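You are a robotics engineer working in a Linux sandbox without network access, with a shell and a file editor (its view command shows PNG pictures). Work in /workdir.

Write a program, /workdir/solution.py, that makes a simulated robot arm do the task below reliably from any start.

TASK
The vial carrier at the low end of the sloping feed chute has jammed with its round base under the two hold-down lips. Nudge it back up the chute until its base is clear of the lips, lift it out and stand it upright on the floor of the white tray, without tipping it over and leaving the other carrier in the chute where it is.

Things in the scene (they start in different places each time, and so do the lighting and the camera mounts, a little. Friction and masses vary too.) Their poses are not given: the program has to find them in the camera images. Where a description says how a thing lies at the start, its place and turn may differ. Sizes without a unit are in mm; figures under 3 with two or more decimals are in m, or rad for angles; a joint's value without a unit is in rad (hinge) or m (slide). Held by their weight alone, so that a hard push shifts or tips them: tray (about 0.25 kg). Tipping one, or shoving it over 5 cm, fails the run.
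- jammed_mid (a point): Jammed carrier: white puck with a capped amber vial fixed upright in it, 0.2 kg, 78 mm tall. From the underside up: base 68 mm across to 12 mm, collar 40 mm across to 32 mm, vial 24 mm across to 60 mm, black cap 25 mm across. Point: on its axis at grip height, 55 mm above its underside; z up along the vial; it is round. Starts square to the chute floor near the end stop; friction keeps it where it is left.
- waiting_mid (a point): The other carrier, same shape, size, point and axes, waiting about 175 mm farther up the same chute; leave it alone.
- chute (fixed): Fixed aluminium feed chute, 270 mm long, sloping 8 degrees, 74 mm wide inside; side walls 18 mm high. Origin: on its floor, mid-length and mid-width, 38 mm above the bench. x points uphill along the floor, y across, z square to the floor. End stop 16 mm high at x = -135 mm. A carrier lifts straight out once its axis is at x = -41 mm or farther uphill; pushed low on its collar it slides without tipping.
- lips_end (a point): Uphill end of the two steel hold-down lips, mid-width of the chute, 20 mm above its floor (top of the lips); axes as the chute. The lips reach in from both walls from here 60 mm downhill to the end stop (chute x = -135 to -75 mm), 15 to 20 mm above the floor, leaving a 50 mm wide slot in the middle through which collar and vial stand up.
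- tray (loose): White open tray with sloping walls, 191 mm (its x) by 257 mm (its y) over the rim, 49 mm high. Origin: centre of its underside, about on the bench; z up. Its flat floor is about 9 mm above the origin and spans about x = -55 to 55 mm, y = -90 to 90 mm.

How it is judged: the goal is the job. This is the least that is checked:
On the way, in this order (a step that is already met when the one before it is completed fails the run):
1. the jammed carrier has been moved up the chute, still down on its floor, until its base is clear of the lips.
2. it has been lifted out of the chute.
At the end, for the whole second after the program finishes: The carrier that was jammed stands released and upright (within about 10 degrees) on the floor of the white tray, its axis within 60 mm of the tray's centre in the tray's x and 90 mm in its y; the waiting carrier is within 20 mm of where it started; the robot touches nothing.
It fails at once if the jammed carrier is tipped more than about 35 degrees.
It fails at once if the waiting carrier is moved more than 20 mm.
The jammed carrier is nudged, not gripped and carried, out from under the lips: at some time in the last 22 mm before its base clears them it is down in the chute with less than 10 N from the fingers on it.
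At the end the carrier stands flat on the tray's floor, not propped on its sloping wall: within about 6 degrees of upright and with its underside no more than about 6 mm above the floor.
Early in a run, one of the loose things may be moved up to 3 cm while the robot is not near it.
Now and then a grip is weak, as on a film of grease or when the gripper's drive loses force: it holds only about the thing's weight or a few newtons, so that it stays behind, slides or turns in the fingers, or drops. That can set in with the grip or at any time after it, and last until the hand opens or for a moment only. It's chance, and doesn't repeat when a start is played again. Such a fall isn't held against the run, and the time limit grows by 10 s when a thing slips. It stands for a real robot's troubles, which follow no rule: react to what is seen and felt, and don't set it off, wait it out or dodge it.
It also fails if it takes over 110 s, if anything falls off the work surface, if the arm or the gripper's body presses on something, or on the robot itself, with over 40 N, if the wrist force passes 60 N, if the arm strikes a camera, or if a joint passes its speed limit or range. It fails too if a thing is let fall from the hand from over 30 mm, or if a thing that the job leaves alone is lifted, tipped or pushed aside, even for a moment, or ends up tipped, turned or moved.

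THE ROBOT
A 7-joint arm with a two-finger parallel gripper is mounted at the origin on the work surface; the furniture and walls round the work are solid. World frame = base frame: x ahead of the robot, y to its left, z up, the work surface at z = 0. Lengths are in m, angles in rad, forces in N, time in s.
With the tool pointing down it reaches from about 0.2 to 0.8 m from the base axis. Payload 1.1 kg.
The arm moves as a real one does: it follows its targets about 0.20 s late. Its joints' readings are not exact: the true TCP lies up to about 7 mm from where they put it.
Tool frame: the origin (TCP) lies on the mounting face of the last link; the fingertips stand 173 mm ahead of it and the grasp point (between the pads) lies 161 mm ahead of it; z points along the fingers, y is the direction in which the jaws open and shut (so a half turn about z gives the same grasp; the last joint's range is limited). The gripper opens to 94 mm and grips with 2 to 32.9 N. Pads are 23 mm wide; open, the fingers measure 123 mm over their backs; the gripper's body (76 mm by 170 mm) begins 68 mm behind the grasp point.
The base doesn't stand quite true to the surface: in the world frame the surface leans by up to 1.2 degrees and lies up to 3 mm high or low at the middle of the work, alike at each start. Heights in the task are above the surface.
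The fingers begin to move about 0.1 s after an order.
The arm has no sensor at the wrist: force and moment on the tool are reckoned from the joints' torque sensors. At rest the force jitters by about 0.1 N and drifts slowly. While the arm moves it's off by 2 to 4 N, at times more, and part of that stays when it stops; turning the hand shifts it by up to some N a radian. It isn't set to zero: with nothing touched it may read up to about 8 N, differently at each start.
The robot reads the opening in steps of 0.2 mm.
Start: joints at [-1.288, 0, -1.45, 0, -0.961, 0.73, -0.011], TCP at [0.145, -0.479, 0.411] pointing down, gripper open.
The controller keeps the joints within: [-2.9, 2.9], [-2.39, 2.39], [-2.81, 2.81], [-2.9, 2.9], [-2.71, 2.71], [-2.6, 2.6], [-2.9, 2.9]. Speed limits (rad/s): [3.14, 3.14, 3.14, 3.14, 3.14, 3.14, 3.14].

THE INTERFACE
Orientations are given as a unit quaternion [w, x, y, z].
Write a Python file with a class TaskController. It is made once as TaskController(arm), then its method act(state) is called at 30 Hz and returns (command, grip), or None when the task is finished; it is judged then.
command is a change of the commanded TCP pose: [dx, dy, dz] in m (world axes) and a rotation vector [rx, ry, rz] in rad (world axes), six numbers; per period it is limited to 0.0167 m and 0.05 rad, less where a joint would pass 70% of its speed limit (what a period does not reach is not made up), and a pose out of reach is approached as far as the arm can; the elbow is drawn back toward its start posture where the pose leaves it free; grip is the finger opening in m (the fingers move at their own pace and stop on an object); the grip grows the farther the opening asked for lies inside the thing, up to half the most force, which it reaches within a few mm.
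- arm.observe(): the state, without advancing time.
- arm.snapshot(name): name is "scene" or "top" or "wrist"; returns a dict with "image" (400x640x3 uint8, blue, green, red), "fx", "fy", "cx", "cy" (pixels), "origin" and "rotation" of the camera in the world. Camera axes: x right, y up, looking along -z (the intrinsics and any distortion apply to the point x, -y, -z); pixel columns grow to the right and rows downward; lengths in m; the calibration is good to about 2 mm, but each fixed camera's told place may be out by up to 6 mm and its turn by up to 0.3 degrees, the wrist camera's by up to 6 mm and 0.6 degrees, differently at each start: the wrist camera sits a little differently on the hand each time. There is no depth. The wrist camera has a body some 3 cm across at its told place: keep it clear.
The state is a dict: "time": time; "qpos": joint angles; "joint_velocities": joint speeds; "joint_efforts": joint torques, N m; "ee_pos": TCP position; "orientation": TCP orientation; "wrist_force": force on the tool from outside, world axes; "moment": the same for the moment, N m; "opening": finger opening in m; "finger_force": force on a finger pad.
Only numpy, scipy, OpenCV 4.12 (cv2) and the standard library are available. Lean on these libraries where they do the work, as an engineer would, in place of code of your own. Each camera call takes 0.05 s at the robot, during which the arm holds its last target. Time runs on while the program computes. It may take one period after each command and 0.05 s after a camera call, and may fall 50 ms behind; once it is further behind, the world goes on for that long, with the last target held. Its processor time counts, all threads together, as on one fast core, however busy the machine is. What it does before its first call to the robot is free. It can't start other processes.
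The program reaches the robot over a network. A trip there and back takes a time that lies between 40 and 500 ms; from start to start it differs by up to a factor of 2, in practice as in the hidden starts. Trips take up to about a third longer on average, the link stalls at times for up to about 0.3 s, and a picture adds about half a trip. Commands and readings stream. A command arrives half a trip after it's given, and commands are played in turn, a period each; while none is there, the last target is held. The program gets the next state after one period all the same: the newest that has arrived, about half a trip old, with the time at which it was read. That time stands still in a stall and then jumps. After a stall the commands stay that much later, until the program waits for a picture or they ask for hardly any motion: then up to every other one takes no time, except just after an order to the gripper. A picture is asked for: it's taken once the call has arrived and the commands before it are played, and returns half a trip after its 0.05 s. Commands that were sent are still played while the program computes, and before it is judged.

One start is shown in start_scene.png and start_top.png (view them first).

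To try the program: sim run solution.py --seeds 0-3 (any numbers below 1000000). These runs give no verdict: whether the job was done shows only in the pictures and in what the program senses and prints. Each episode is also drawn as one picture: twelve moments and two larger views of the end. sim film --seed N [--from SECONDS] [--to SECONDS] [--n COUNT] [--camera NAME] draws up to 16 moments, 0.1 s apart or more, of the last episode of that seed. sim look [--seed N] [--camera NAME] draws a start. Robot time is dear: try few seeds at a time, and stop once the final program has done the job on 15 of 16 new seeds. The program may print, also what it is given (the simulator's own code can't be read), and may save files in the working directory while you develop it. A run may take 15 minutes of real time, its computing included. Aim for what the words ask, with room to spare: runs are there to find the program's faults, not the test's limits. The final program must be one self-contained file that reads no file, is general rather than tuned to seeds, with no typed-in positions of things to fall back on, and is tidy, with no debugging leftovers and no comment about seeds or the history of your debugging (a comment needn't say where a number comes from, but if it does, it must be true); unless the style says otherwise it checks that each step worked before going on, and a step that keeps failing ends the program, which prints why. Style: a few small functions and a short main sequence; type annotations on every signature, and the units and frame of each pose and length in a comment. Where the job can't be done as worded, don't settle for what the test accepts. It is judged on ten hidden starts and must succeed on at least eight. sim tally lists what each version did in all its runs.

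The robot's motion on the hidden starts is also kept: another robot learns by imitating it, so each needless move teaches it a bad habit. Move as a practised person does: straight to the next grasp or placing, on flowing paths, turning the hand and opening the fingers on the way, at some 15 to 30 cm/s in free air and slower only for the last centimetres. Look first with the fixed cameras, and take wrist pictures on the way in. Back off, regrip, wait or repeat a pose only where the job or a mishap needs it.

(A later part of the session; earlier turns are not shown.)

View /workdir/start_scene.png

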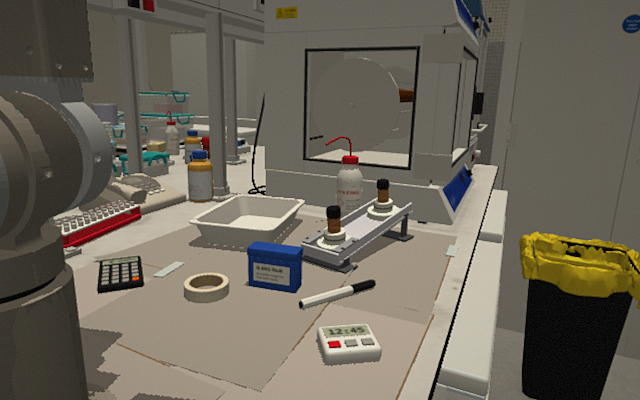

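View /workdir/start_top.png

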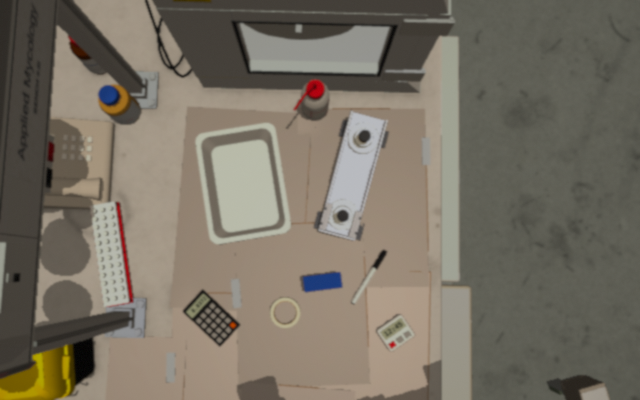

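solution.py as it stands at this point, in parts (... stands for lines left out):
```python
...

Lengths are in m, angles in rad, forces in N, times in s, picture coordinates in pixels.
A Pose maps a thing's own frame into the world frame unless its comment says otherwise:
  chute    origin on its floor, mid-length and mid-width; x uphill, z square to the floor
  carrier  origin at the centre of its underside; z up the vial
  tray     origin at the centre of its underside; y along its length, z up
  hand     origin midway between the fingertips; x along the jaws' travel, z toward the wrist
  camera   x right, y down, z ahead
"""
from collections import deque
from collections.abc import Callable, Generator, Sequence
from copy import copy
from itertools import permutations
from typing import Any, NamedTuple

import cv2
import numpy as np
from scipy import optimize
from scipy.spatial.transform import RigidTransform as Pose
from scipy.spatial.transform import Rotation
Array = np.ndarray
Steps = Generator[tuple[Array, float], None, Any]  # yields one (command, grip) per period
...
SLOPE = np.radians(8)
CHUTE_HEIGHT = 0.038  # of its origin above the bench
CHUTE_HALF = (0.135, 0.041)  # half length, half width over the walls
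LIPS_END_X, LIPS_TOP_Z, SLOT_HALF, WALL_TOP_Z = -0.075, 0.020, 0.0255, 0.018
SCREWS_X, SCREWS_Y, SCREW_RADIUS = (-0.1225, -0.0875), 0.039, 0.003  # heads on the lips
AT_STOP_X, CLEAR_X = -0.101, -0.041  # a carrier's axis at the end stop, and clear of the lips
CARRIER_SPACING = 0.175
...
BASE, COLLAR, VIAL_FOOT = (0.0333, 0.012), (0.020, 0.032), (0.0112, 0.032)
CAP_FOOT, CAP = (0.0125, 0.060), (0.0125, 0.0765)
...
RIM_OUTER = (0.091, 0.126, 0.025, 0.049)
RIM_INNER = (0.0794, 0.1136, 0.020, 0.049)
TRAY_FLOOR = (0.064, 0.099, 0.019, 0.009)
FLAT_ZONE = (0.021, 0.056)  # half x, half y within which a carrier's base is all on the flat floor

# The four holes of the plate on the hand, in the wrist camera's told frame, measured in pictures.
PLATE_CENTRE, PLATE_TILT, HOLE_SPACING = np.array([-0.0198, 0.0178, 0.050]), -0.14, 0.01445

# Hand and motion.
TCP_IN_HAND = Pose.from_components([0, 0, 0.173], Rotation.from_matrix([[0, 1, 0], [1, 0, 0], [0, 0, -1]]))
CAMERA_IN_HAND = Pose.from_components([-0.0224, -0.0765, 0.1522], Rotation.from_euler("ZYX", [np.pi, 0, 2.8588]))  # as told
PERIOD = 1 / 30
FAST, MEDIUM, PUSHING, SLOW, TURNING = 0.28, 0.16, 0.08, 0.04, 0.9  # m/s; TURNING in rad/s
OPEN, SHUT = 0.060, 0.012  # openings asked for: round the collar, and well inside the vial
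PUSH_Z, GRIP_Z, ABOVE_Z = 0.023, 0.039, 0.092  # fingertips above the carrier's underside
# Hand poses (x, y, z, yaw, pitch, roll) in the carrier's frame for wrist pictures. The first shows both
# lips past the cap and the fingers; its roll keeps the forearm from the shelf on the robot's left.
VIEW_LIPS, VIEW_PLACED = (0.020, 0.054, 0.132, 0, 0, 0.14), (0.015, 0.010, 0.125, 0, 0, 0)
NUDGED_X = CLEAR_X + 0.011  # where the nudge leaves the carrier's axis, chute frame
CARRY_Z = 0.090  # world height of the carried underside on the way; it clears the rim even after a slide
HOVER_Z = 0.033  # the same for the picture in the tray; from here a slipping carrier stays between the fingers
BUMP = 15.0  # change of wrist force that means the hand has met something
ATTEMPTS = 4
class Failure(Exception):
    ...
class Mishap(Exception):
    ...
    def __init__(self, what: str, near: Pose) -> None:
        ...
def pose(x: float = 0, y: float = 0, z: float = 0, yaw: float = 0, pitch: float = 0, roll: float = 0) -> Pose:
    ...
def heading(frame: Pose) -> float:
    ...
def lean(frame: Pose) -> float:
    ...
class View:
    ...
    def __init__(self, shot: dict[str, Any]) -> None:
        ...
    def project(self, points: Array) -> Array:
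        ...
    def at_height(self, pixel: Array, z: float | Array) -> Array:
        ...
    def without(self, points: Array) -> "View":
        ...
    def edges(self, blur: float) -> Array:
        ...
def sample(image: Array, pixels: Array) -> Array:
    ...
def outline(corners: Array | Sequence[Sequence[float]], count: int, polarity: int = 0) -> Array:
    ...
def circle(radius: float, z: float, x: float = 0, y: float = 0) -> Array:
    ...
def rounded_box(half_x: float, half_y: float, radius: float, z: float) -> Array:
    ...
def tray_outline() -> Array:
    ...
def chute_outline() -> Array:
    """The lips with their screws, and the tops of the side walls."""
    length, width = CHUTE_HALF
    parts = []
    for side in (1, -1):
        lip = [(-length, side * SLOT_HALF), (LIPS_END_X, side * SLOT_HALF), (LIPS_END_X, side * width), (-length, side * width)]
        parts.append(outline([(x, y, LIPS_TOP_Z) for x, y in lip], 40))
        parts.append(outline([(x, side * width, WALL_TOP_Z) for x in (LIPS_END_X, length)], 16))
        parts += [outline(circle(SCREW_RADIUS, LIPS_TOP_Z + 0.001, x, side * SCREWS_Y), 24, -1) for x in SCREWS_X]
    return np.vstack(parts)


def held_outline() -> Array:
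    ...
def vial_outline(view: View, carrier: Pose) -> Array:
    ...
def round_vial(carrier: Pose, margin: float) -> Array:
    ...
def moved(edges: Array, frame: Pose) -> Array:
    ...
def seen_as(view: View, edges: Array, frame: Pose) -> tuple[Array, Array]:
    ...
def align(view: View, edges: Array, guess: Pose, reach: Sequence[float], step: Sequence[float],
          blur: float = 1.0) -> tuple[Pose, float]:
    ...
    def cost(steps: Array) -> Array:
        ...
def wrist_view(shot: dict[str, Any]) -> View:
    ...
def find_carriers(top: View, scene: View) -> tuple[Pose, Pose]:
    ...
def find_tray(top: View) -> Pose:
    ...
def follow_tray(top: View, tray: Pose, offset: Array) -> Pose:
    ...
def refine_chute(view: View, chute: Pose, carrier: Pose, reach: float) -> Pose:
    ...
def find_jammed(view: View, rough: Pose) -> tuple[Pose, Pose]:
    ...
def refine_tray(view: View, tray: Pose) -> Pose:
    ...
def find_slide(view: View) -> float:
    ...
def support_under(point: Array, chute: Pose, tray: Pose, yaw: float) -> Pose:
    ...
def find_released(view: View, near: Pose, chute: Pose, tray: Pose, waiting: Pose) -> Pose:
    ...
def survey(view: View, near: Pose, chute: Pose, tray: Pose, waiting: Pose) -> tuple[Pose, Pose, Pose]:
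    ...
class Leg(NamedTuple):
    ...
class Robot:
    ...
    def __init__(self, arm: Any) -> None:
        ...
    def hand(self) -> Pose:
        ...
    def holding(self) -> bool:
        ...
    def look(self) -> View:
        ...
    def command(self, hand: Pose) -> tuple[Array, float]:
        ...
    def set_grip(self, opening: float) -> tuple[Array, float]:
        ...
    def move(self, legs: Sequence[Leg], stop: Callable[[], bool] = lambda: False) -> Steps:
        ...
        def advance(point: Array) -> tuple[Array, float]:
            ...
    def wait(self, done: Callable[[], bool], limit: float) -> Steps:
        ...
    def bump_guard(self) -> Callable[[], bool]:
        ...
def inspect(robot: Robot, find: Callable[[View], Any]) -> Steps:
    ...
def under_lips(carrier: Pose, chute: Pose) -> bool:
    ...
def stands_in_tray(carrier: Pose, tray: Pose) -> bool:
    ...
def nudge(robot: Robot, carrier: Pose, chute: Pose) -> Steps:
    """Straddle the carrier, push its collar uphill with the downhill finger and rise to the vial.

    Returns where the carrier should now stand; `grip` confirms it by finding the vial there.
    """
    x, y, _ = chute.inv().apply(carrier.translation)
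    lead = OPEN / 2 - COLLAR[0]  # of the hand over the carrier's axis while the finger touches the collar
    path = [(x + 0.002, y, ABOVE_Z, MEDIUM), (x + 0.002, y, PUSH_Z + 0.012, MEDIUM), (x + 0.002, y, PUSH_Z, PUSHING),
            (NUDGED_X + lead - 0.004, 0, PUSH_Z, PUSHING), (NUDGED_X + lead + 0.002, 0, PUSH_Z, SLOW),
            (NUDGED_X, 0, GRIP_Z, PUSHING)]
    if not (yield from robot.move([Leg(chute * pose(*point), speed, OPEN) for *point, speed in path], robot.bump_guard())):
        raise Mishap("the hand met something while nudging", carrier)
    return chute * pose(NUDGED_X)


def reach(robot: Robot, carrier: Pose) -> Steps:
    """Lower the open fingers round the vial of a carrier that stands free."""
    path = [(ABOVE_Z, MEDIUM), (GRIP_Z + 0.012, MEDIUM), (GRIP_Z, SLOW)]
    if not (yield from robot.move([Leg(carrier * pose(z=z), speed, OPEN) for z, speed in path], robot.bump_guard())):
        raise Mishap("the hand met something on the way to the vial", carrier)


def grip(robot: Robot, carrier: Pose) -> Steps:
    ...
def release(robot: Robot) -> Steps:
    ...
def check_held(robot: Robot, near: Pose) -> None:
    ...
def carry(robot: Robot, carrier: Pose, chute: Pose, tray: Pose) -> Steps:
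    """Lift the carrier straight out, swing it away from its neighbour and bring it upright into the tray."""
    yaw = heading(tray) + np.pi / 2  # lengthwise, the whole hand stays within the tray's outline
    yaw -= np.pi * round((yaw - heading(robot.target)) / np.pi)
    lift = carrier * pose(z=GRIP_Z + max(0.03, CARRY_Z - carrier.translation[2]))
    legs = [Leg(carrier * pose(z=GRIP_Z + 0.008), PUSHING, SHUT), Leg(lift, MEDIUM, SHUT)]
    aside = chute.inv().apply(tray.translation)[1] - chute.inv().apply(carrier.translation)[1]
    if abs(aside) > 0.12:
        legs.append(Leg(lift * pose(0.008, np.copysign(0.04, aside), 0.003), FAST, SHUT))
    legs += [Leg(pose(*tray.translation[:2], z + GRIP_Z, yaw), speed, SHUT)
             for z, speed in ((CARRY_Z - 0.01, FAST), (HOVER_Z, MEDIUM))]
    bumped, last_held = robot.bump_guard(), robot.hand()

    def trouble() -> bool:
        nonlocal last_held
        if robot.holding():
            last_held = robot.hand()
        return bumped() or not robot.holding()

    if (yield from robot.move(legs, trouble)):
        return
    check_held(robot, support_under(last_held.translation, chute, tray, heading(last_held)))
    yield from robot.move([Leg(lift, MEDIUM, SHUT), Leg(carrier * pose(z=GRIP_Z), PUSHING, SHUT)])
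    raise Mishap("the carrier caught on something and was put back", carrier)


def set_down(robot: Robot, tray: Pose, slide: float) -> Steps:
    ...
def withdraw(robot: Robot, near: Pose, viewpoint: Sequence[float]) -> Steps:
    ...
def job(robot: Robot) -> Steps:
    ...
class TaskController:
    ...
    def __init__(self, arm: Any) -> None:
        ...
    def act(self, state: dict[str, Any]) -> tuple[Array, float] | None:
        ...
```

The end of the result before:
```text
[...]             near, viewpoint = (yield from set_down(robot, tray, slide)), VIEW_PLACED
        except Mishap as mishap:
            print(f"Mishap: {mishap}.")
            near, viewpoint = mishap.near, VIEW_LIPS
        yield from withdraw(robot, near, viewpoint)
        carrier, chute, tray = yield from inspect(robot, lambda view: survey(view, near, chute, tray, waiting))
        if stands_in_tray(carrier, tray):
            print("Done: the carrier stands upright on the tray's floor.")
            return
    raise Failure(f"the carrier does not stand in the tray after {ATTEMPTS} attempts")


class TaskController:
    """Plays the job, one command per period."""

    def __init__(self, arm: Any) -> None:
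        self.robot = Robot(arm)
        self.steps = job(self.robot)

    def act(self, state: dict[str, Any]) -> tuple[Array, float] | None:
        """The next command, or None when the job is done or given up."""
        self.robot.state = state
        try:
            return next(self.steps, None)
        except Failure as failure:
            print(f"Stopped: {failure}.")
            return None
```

```bash
cd /workdir; python3 - <<'E'
s=open('solution.py').read()
def rep(a,b):
    global s
    assert s.count(a)==1,a
    s=s.replace(a,b)
rep('''    check_held(robot, support_under(last_held.translation, chute, tray, heading(last_held)))
    yield from robot.move([Leg(lift, MEDIUM, SHUT), Leg(carrier * pose(z=GRIP_Z), PUSHING, SHUT)])
''','''    below = support_under(last_held.translation, chute, tray, heading(last_held))
    check_held(robot, below)
    if stands_in_tray(below, tray):
        raise Mishap("the carrier met the tray's floor early", below)
    yield from robot.move([Leg(lift, MEDIUM, SHUT), Leg(carrier * pose(z=GRIP_Z), PUSHING, SHUT)])
''')
rep('''Pose.from_components([-0.0224, -0.0765, 0.1522], Rotation.from_euler("ZYX", [np.pi, 0, 2.8588]))  # as told''','''Pose.from_components([-0.0224, -0.0765, 0.1522], Rotation.from_euler("ZYX", [np.pi, 0, 2.8588]))''')
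rep("# Hand and motion.","# Hand and motion. The TCP and the wrist camera's told mount are poses in the hand's frame.")
rep('''        lip = [(-length, side * SLOT_HALF), (LIPS_END_X, side * SLOT_HALF), (LIPS_END_X, side * width), (-length, side * width)]
        parts.append(outline([(x, y, LIPS_TOP_Z) for x, y in lip], 40))''','''        lip = [(-length, SLOT_HALF), (LIPS_END_X, SLOT_HALF), (LIPS_END_X, width), (-length, width)]
        parts.append(outline([(x, side * y, LIPS_TOP_Z) for x, y in lip], 40))''')
rep('''    if not (yield from robot.move([Leg(chute * pose(*point), speed, OPEN) for *point, speed in path], robot.bump_guard())):
''','''    legs = [Leg(chute * pose(*point), speed, OPEN) for *point, speed in path]
    if not (yield from robot.move(legs, robot.bump_guard())):
''')
rep('''    path = [(ABOVE_Z, MEDIUM), (GRIP_Z + 0.012, MEDIUM), (GRIP_Z, SLOW)]
    if not (yield from robot.move([Leg(carrier * pose(z=z), speed, OPEN) for z, speed in path], robot.bump_guard())):
''','''    path = [(ABOVE_Z, MEDIUM), (GRIP_Z + 0.012, MEDIUM), (GRIP_Z, SLOW)]
    legs = [Leg(carrier * pose(z=z), speed, OPEN) for z, speed in path]
    if not (yield from robot.move(legs, robot.bump_guard())):
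''')
rep("    path = [(x + 0.002, y, ABOVE_Z","    # Fingertips (x, y, z) in the chute's frame, and the speed on the way there.\n    path = [(x + 0.002, y, ABOVE_Z")
rep("  camera   x right, y down, z ahead\n","  camera   x right, y down, z ahead\nIn `frame * pose(x, y, z)` the lengths are in that frame.\n")
import re
out=[]
for l in s.split('\n'):
    if len(l)>120 and 'align(' in l:
        k=l.index('align(')+6; j=l.index(', (0',k) if ', (reach' not in l else l.index(', (reach')
        out+=[l[:j+1],' '*k+l[j+2:]]
    else: out.append(l)
s='\n'.join(out)
open('solution.py','w').write(s)
E
awk 'length>120{print FILENAME": "FNR": "length}' solution.py; sed -n 285,372p solution.py; sim run solution.py --seeds 200-207
```

```text
        if score > 0.65:
            return both[0], both[1]
        found.append((score, *both))
    if not found or max(f[0] for f in found) < 0.45:
        raise Failure("the fixed cameras do not show two carriers in a chute")
    return max(found, key=lambda f: f[0])[1:]


def find_tray(top: View) -> Pose:
    """The tray anywhere in the top picture: its outline is correlated with the edges at every turn."""
    edges, middle = tray_outline(), top.at_height(top.centre, 0.0)
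    field = cv2.split(cv2.resize(top.edges(2.0), None, fx=0.5, fy=0.5, interpolation=cv2.INTER_AREA))
    found = []
    for yaw in np.radians(np.arange(0, 180, 7.5)):
        pixels, inward = seen_as(top, edges, pose(*middle, yaw))
        columns, rows = np.round((pixels - top.centre) / 2 + 40).astype(int).T
        kernels = np.zeros((81, 81, 2), np.float32)
        np.add.at(kernels, (rows, columns), inward * edges[:, 6:])
        match = sum(cv2.filter2D(part, -1, kernel) for part, kernel in zip(field, cv2.split(kernels)))
        _, best, _, place = cv2.minMaxLoc(match)
        found.append((best, pose(*top.at_height(2 * np.array(place), 0.0), yaw)))
    guess = max(found, key=lambda f: f[0])[1]
    tray, score = align(top, edges, guess, (0.024, 0.024, 0, 0, 0, 0.06), (0.004, 0.004, 0, 0, 0, 0.06), 1.5)
    if score < 0.35:
        raise Failure("the top camera does not show the tray")
    return tray


def follow_tray(top: View, tray: Pose, offset: Array) -> Pose:
    """The tray in a later top picture, or as before if the arm hides it.

    `offset` is the top camera's error, as the world shift (x, y) that makes it agree with the wrist camera.
    """
    top.camera = pose(*offset) * top.told
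    seen, score = align(top, tray_outline(), tray, (0.044, 0.044, 0, 0, 0, 0.12), (0.004, 0.004, 0, 0, 0, 0.06), 1.5)
    return seen if score > 0.35 else tray


def refine_chute(view: View, chute: Pose, carrier: Pose, reach: float) -> Pose:
    """The chute in a wrist picture, within `reach` (m) along its length; the carrier hides part of it."""
    view, edges = view.without(round_vial(carrier, 0.002)), moved(chute_outline(), pose(-LIPS_END_X))
    lips, _ = align(view, edges, chute * pose(LIPS_END_X), (reach, 0.008, 0, 0, 0, 0), (0.001, 0.001, 0, 0, 0, 0), 1.5)
    lips, score = align(view, edges, lips, (0.0014, 0.0042, 0.012, 0, 0, 0.02), (0.0007, 0.0007, 0.002, 0, 0, 0.01))
    if score < 0.42:
        raise Failure("the wrist camera does not show the chute's lips")
    return lips * pose(-LIPS_END_X)


def find_jammed(view: View, rough: Pose) -> tuple[Pose, Pose]:
    """The jammed carrier and the chute, from a wrist picture and the carrier's rough pose."""
    rough, _ = align(view, vial_outline(view, rough), rough, (0.04, 0.03, 0, 0, 0, 0), (0.002, 0.002, 0, 0, 0, 0), 2)
    chute = refine_chute(view, rough * pose(-LIPS_END_X), rough, 0.03)
    guess = chute * pose(chute.inv().apply(rough.translation)[0])
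    jammed, score = align(view, vial_outline(view, guess), guess,
                          (0.006, 0.004, 0, 0, 0, 0), (0.001, 0.001, 0, 0, 0, 0))
    if score < 0.4:
        raise Failure("the wrist camera does not show the carrier under the lips")
    return jammed, chute


def refine_tray(view: View, tray: Pose) -> Pose:
    """The tray in a wrist picture; it may have been moved since it was last seen."""
    edges = tray_outline()
    tray, _ = align(view, edges, tray, (0.045, 0.045, 0, 0, 0, 0.18), (0.005, 0.005, 0, 0, 0, 0.06), 3)
    tray, _ = align(view, edges, tray, (0.004, 0.004, 0.009, 0, 0, 0), (0.002, 0.002, 0.003, 0, 0, 0.02), 2)
    tray, score = align(view, edges, tray, [0] * 6, (0.001, 0.001, 0.001, 0.01, 0.01, 0.005))
    if score < 0.3:
        raise Failure("the wrist camera does not show the tray")
    return tray


def find_slide(view: View) -> float:
    """How far the held carrier has slid down in the fingers (m); 0 if too little to tell."""
    gripped, edges = view.told * CAMERA_IN_HAND.inv() * pose(z=-GRIP_Z - 0.001), held_outline()
    _, firm_score = align(view, edges, gripped, (0.001, 0.005, 0, 0, 0, 0), (0.001, 0.001, 0, 0, 0, 0))
    slid, score = align(view, edges, gripped * pose(z=-0.018),
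                        (0.001, 0.008, 0.018, 0, 0, 0), (0.001, 0.001, 0.002, 0, 0, 0))
    slide = -gripped.inv().apply(slid.translation)[2]
    return float(slide) if slide > 0.005 and score > firm_score + 0.06 else 0.0


def support_under(point: Array, chute: Pose, tray: Pose, yaw: float) -> Pose:
    """The pose of a carrier standing below a world point: in the chute, in the tray or on the bench."""
    x, y, _ = chute.inv().apply(point)
    if abs(x) < CHUTE_HALF[0] and abs(y) < CHUTE_HALF[1]:
        return chute * pose(x, y)
    in_tray = np.all(np.abs(tray.inv().apply(point)[:2]) < RIM_INNER[:2])
    z = tray.translation[2] + TRAY_FLOOR[3] if in_tray else chute.translation[2] - CHUTE_HEIGHT
seed 200: ran (13.69 s, 0.5 s of it while the program computed)
  peaks (forces smoothed over 0.04 s; joint_speed as a share of its limit): {'wrist_N': 8.44, 'joint_speed': 0.26}
  printed:
    Done: the carrier stands upright on the tray's floor.
seed 201: ran (15.49 s, 0.48 s of it while the program computed)
  peaks (forces smoothed over 0.04 s; joint_speed as a share of its limit): {'wrist_N': 3.2, 'joint_speed': 0.2}
  printed:
    Done: the carrier stands upright on the tray's floor.
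seed 202: ran (14.29 s, 0.62 s of it while the program computed)
  peaks (forces smoothed over 0.04 s; joint_speed as a share of its limit): {'wrist_N': 8.89, 'joint_speed': 0.2}
  printed:
    Done: the carrier stands upright on the tray's floor.
seed 203: ran (15.66 s, 0.47 s of it while the program computed)
  peaks (forces smoothed over 0.04 s; joint_speed as a share of its limit): {'wrist_N': 9.07, 'joint_speed': 0.24}
  printed:
    Done: the carrier stands upright on the tray's floor.
seed 204: ran (14.55 s, 0.53 s of it while the program computed)
  peaks (forces smoothed over 0.04 s; joint_speed as a share of its limit): {'wrist_N': 2.72, 'joint_speed': 0.27}
  printed:
    Done: the carrier stands upright on the tray's floor.
seed 205: ran (14.79 s, 0.44 s of it while the program computed)
  peaks (forces smoothed over 0.04 s; joint_speed as a share of its limit): {'wrist_N': 12.78, 'joint_speed': 0.25}
  printed:
    Done: the carrier stands upright on the tray's floor.
seed 206: ran (15.16 s, 0.43 s of it while the program computed)
  peaks (forces smoothed over 0.04 s; joint_speed as a share of its limit): {'wrist_N': 10.22, 'joint_speed': 0.24}
  printed:
    Done: the carrier stands upright on the tray's floor.
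seed 207: ran (14.96 s, 0.38 s of it while the program computed)
  peaks (forces smoothed over 0.04 s; joint_speed as a share of its limit): {'wrist_N': 10.61, 'joint_speed': 0.21}
  printed:
    Done: the carrier stands upright on the tray's floor.
seed 200 drawn, picture: /workdir/pics/film_55_200.png
seed 201 drawn, picture: /workdir/pics/film_55_201.png
seed 202 drawn, picture: /workdir/pics/film_55_202.png
seed 203 drawn, picture: /workdir/pics/film_55_203.png
seed 204 drawn, picture: /workdir/pics/film_55_204.png
seed 205 drawn, picture: /workdir/pics/film_55_205.png
seed 206 drawn, picture: /workdir/pics/film_55_206.png
seed 207 drawn, picture: /workdir/pics/film_55_207.png
8 run
```

```bash
cd /workdir; sim run solution.py --seeds 208-215; sim film --seed 202 --from 3.8 --to 9.2 --n 16 --camera scene; sim tally | tail -8
python3 - <<'E'
import cv2,glob,numpy as np
I=[cv2.imread(glob.glob(f'pics/film_*_{s}.png')[0]) for s in range(200,216)]
T=[im[675+90:675+330,600+110:600+470] for im in I]
T=[cv2.resize(t,None,fx=1.3,fy=1.3) for t in T]
cv2.imwrite('pics/z.png',np.vstack([np.hstack(T[i:i+4]) for i in range(0,16,4)]))
T=[cv2.resize(im[675:,:600],(470,360)) for im in I]
cv2.imwrite('pics/z2.png',np.vstack([np.hstack(T[i:i+4]) for i in range(0,16,4)]))
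E
ls -t pics | grep part | head -1
```

View /workdir/pics/z.png

View /workdir/pics/z2.png

```text
seed 208: ran (14.72 s, 0.62 s of it while the program computed)
  peaks (forces smoothed over 0.04 s; joint_speed as a share of its limit): {'wrist_N': 8.08, 'joint_speed': 0.23}
  printed:
    Done: the carrier stands upright on the tray's floor.
seed 209: ran (15.28 s, 0.57 s of it while the program computed)
  peaks (forces smoothed over 0.04 s; joint_speed as a share of its limit): {'wrist_N': 9.88, 'joint_speed': 0.34}
  printed:
    Done: the carrier stands upright on the tray's floor.
seed 210: ran (14.06 s, 0.62 s of it while the program computed)
  peaks (forces smoothed over 0.04 s; joint_speed as a share of its limit): {'wrist_N': 7.95, 'joint_speed': 0.28}
  printed:
    Done: the carrier stands upright on the tray's floor.
seed 211: ran (14.14 s, 0.54 s of it while the program computed)
  peaks (forces smoothed over 0.04 s; joint_speed as a share of its limit): {'wrist_N': 3.25, 'joint_speed': 0.2}
  printed:
    Done: the carrier stands upright on the tray's floor.
seed 212: ran (14.84 s, 0.55 s of it while the program computed)
  peaks (forces smoothed over 0.04 s; joint_speed as a share of its limit): {'wrist_N': 3.57, 'joint_speed': 0.24}
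  printed:
    Done: the carrier stands upright on the tray's floor.
seed 213: ran (15.77 s, 0.53 s of it while the program computed)
  peaks (forces smoothed over 0.04 s; joint_speed as a share of its limit): {'wrist_N': 3.67, 'joint_speed': 0.33}
  printed:
    Done: the carrier stands upright on the tray's floor.
seed 214: ran (14.13 s, 0.58 s of it while the program computed)
  peaks (forces smoothed over 0.04 s; joint_speed as a share of its limit): {'wrist_N': 8.21, 'joint_speed': 0.32}
  printed:
    Done: the carrier stands upright on the tray's floor.
seed 215: ran (15.15 s, 0.48 s of it while the program computed)
  peaks (forces smoothed over 0.04 s; joint_speed as a share of its limit): {'wrist_N': 3.17, 'joint_speed': 0.25}
  printed:
    Done: the carrier stands upright on the tray's floor.
seed 208 drawn, picture: /workdir/pics/film_63_208.png
seed 209 drawn, picture: /workdir/pics/film_63_209.png
seed 210 drawn, picture: /workdir/pics/film_63_210.png
seed 211 drawn, picture: /workdir/pics/film_63_211.png
seed 212 drawn, picture: /workdir/pics/film_63_212.png
seed 213 drawn, picture: /workdir/pics/film_63_213.png
seed 214 drawn, picture: /workdir/pics/film_63_214.png
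seed 215 drawn, picture: /workdir/pics/film_63_215.png
8 run
picture: /workdir/pics/part_1_202.png
version 7, dev.py: 4 runs, on seeds 20,27-29; peak wrist force 12 N, highest fall 0 mm, largest shift of a thing to be left alone 0 mm
version 8, dev.py: 4 runs, on seeds 27,106,156,171; peak wrist force 12 N, highest fall 14 mm, largest shift of a thing to be left alone 0 mm
version 9, deva.py: 1 runs, on seeds 28; peak wrist force 7 N, highest fall 2 mm, largest shift of a thing to be left alone 0 mm
version 10, devb.py: 1 runs, on seeds 27; peak wrist force 2 N, highest fall 0 mm, largest shift of a thing to be left alone 0 mm
version 11, dev.py: 4 runs, on seeds 4,12,30-31; peak wrist force 34 N, highest fall 0 mm, largest shift of a thing to be left alone 0 mm
version 12, devc.py: 2 runs, on seeds 30-31; peak wrist force 39 N, highest fall 0 mm, largest shift of a thing to be left alone 0 mm
version 13, devb.py: 1 runs, on seeds 27; peak wrist force 6 N, highest fall 1 mm, largest shift of a thing to be left alone 0 mm
version 14, solution.py as it stands: 16 runs, on seeds 200-215; peak wrist force 13 N, highest fall 0 mm, largest shift of a thing to be left alone 0 mm
part_1_202.png
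```

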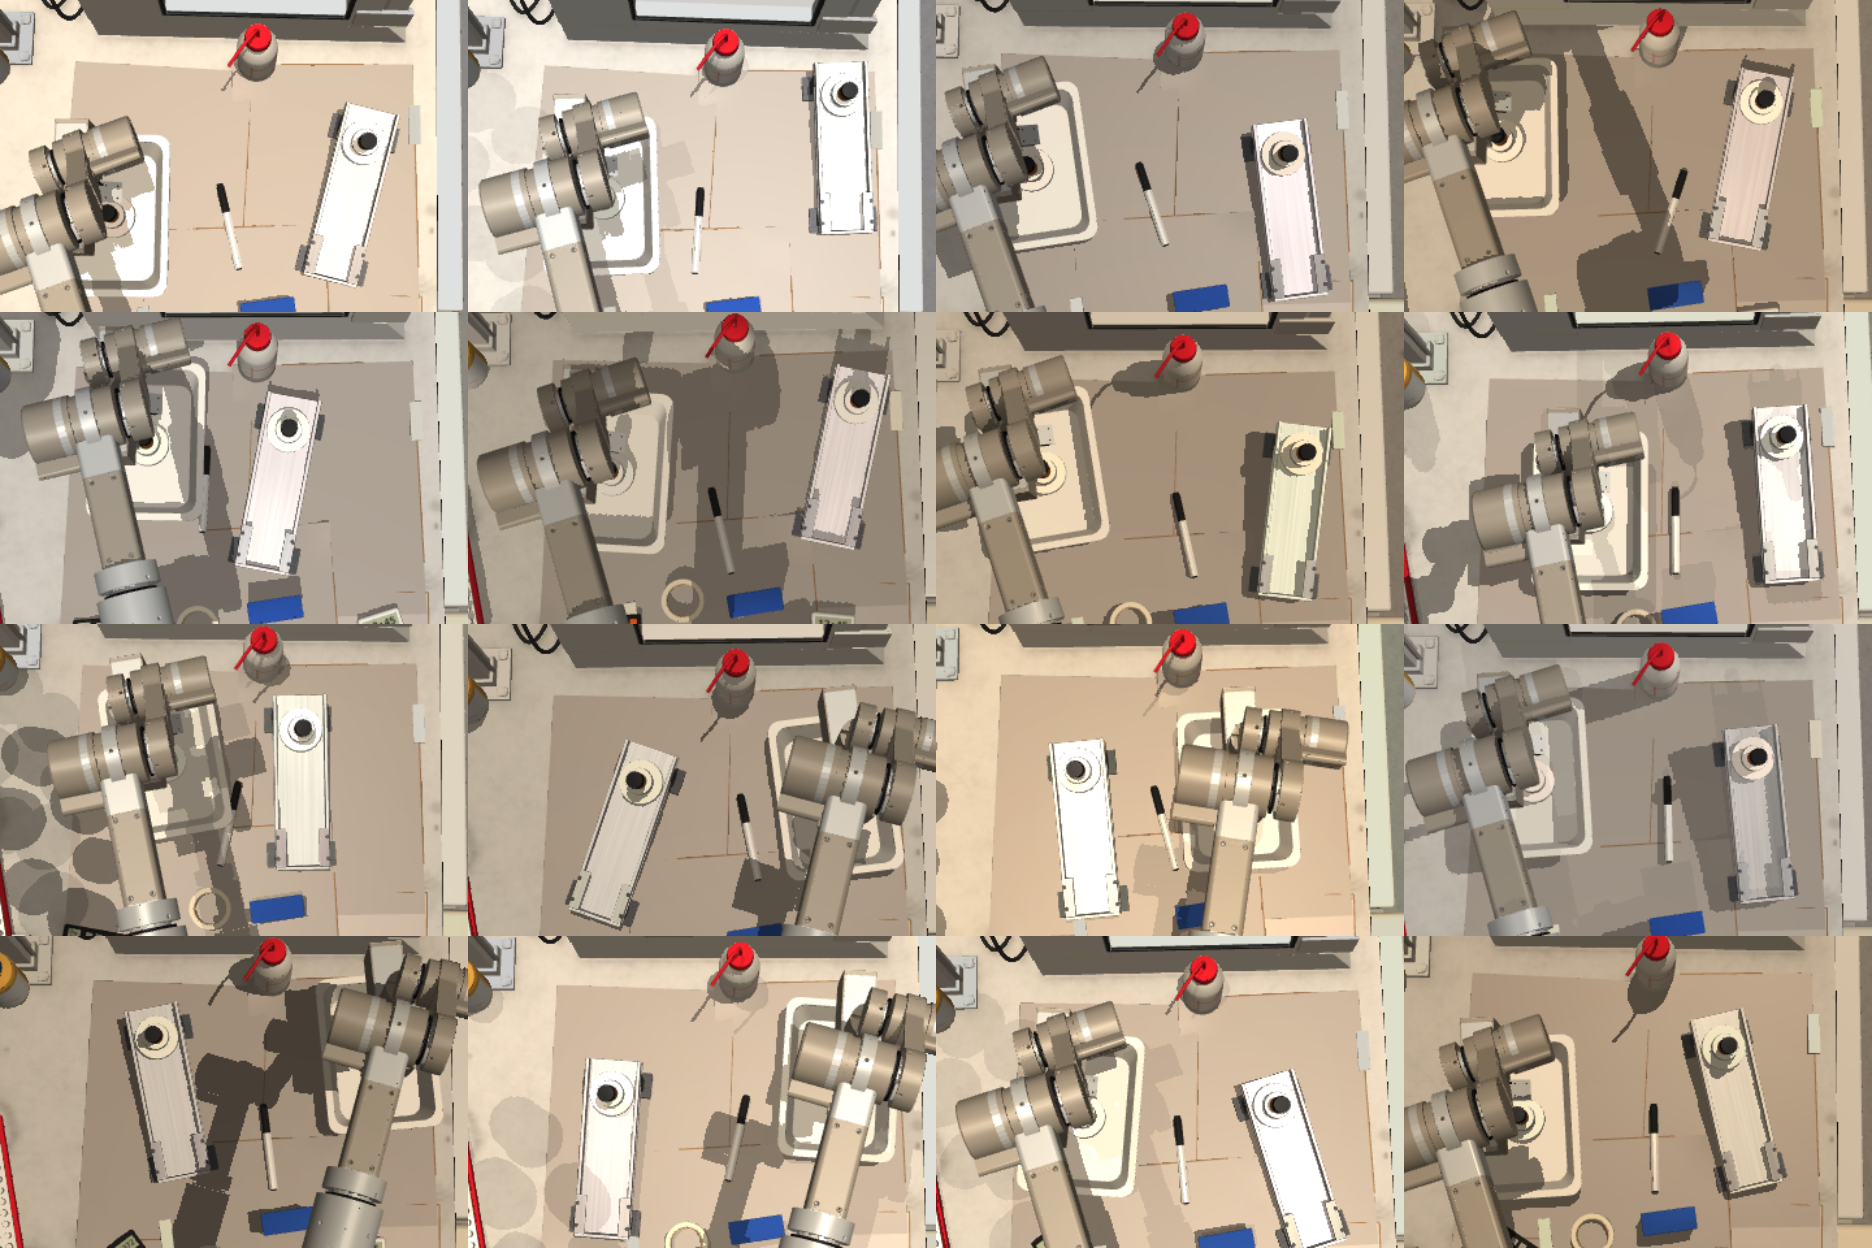

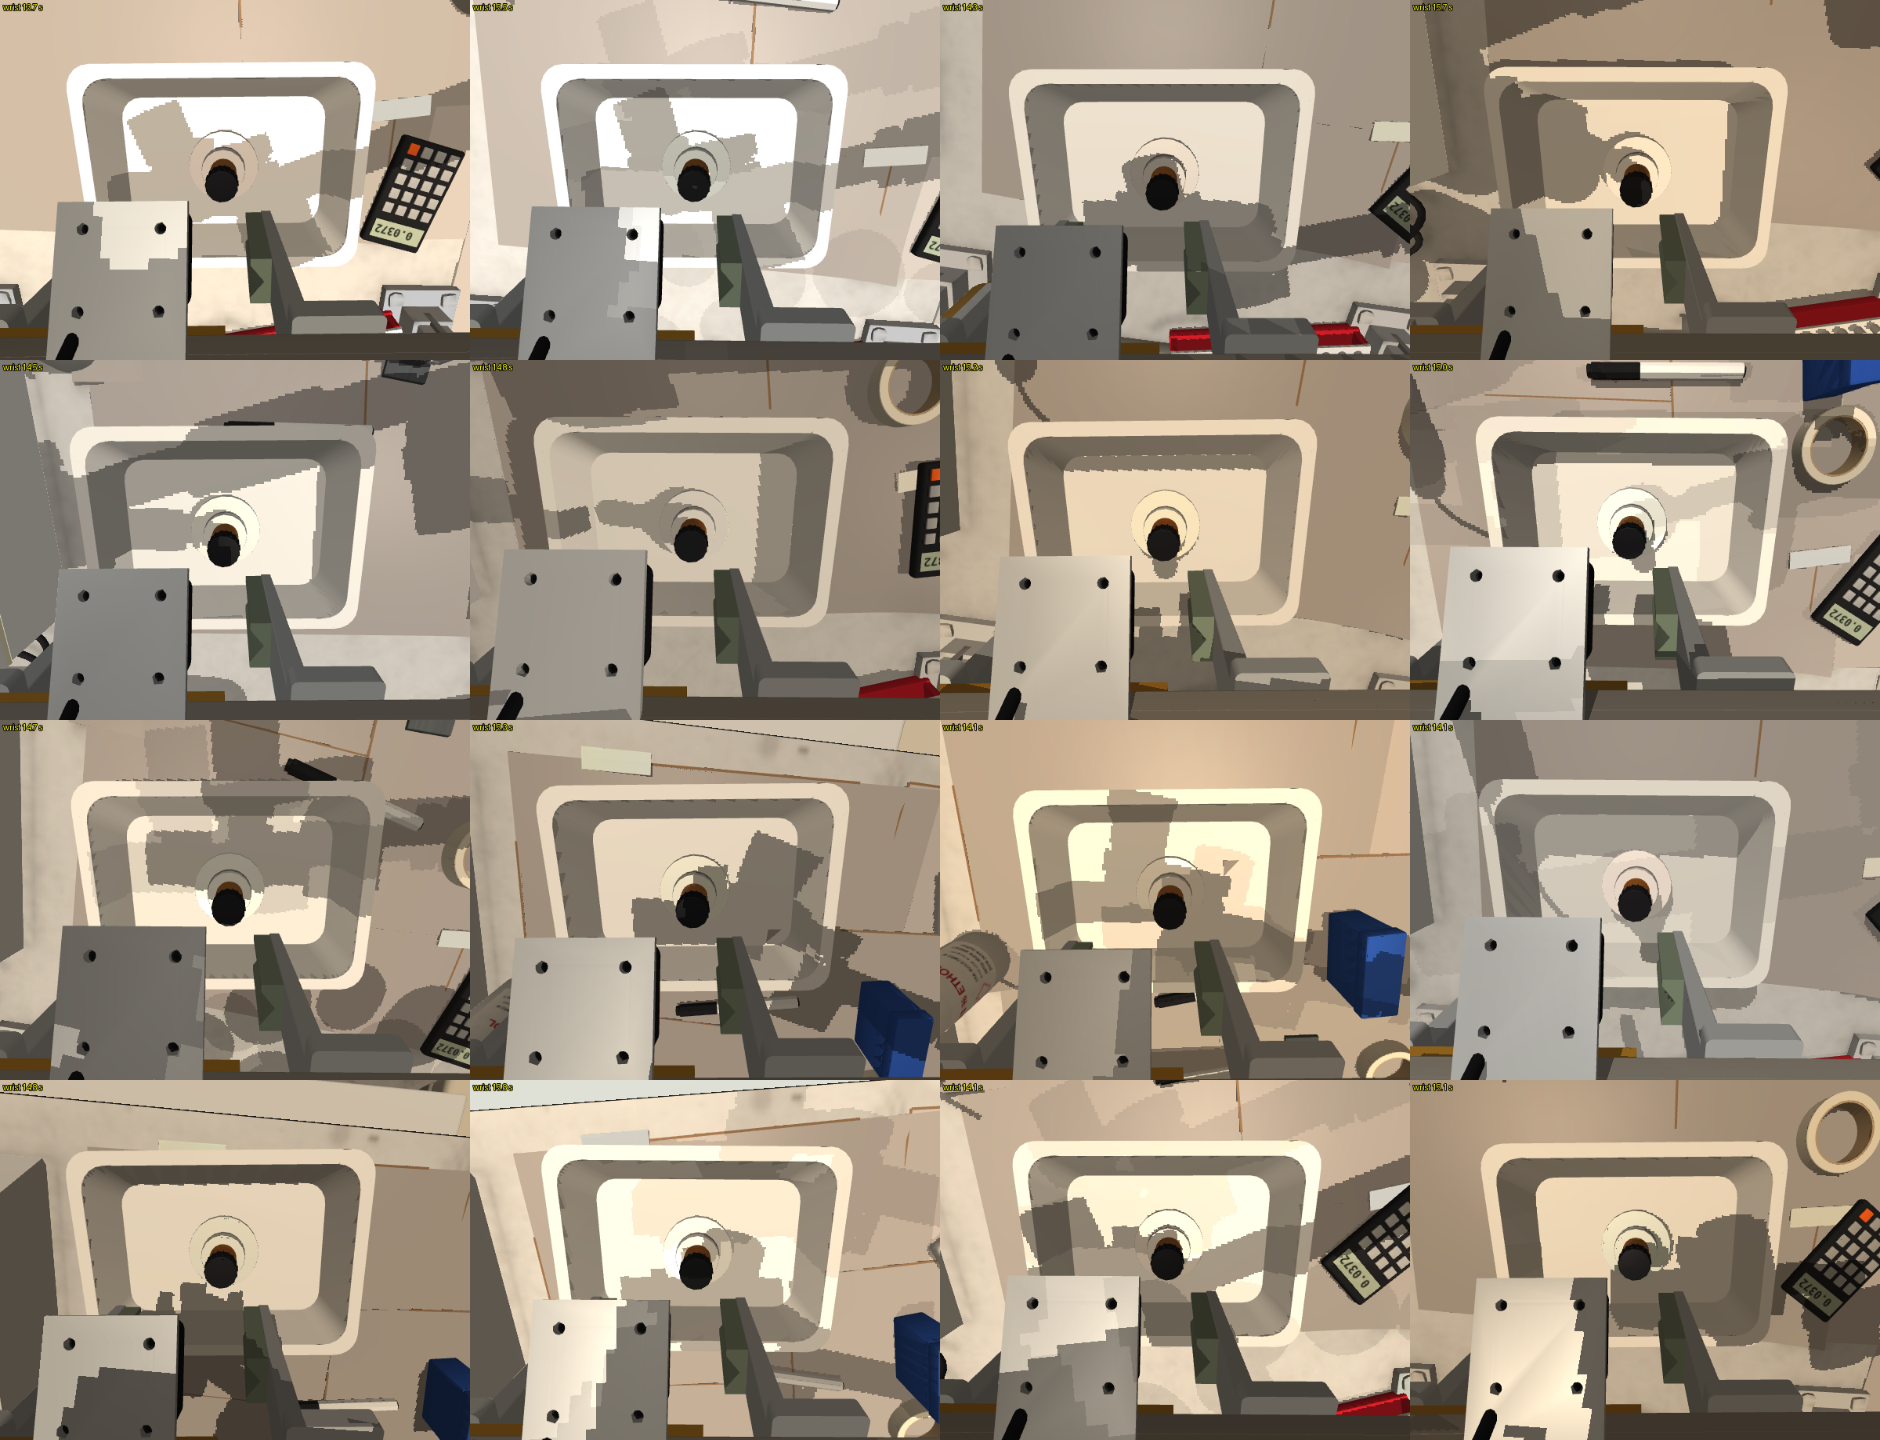

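View /workdir/pics/part_1_202.png

```bash
cd /workdir; sim tally; grep -nE "open\(|pickle|seed|import " solution.py
```

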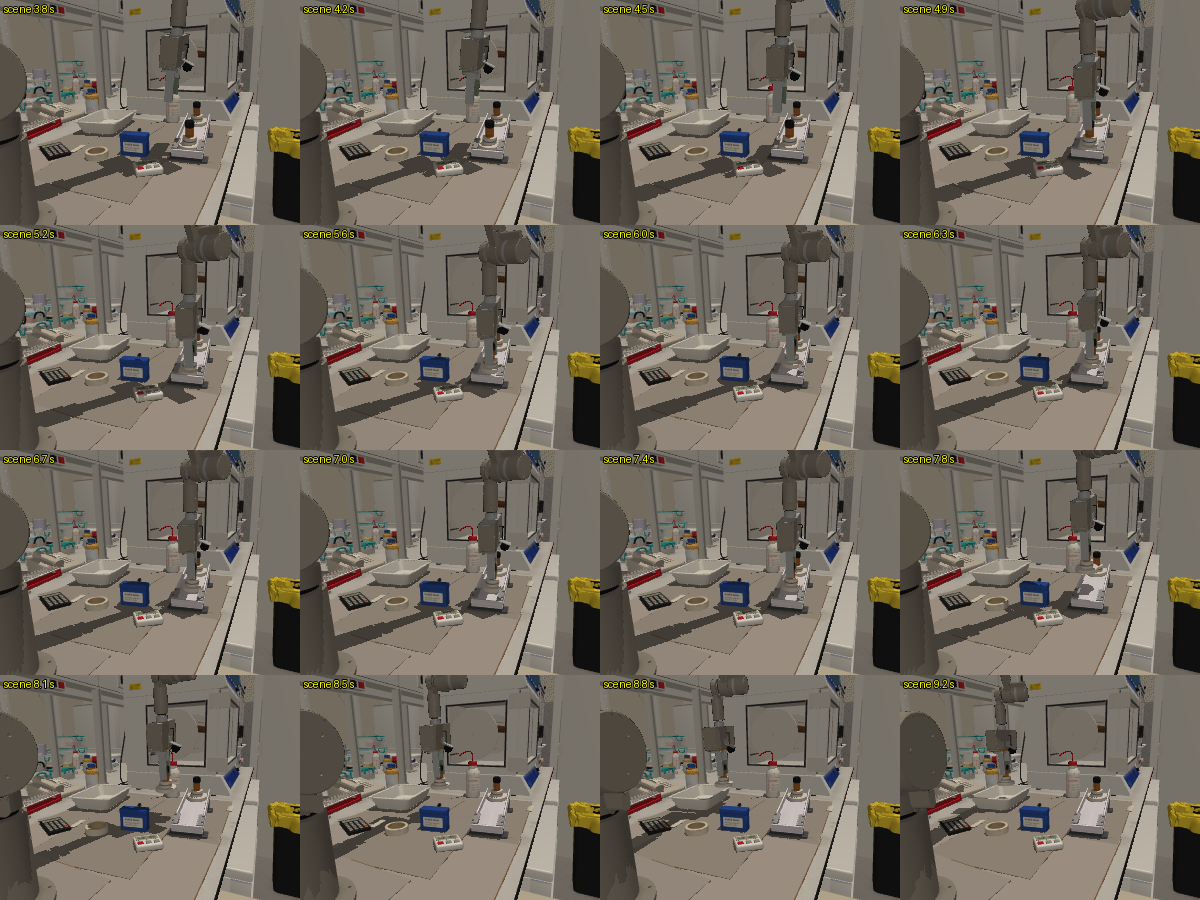

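```text
versions 1-2: 14 runs
version 3, probe2.py: 2 runs, on seeds 3-4; peak wrist force 1 N, highest fall 0 mm, largest shift of a thing to be left alone 0 mm
version 4, probe3.py: 3 runs, on seeds 3-5; peak wrist force 17 N, highest fall 0 mm, largest shift of a thing to be left alone 0 mm
version 5, dev.py: 3 runs, on seeds 0-2; peak wrist force 10 N, highest fall 0 mm, largest shift of a thing to be left alone 0 mm
version 6, dev.py: 8 runs, on seeds 20-27; peak wrist force 14 N, highest fall 1 mm, largest shift of a thing to be left alone 0 mm
version 7, dev.py: 4 runs, on seeds 20,27-29; peak wrist force 12 N, highest fall 0 mm, largest shift of a thing to be left alone 0 mm
version 8, dev.py: 4 runs, on seeds 27,106,156,171; peak wrist force 12 N, highest fall 14 mm, largest shift of a thing to be left alone 0 mm
version 9, deva.py: 1 runs, on seeds 28; peak wrist force 7 N, highest fall 2 mm, largest shift of a thing to be left alone 0 mm
version 10, devb.py: 1 runs, on seeds 27; peak wrist force 2 N, highest fall 0 mm, largest shift of a thing to be left alone 0 mm
version 11, dev.py: 4 runs, on seeds 4,12,30-31; peak wrist force 34 N, highest fall 0 mm, largest shift of a thing to be left alone 0 mm
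version 12, devc.py: 2 runs, on seeds 30-31; peak wrist force 39 N, highest fall 0 mm, largest shift of a thing to be left alone 0 mm
version 13, devb.py: 1 runs, on seeds 27; peak wrist force 6 N, highest fall 1 mm, largest shift of a thing to be left alone 0 mm
version 14, solution.py as it stands: 16 runs, on seeds 200-215; peak wrist force 13 N, highest fall 0 mm, largest shift of a thing to be left alone 0 mm
15:from collections import deque
16:from collections.abc import Callable, Generator, Sequence
17:from copy import copy
18:from itertools import permutations
19:from typing import Any, NamedTuple
21:import cv2
22:import numpy as np
23:from scipy import optimize
24:from scipy.spatial.transform import RigidTransform as Pose
25:from scipy.spatial.transform import Rotation
```

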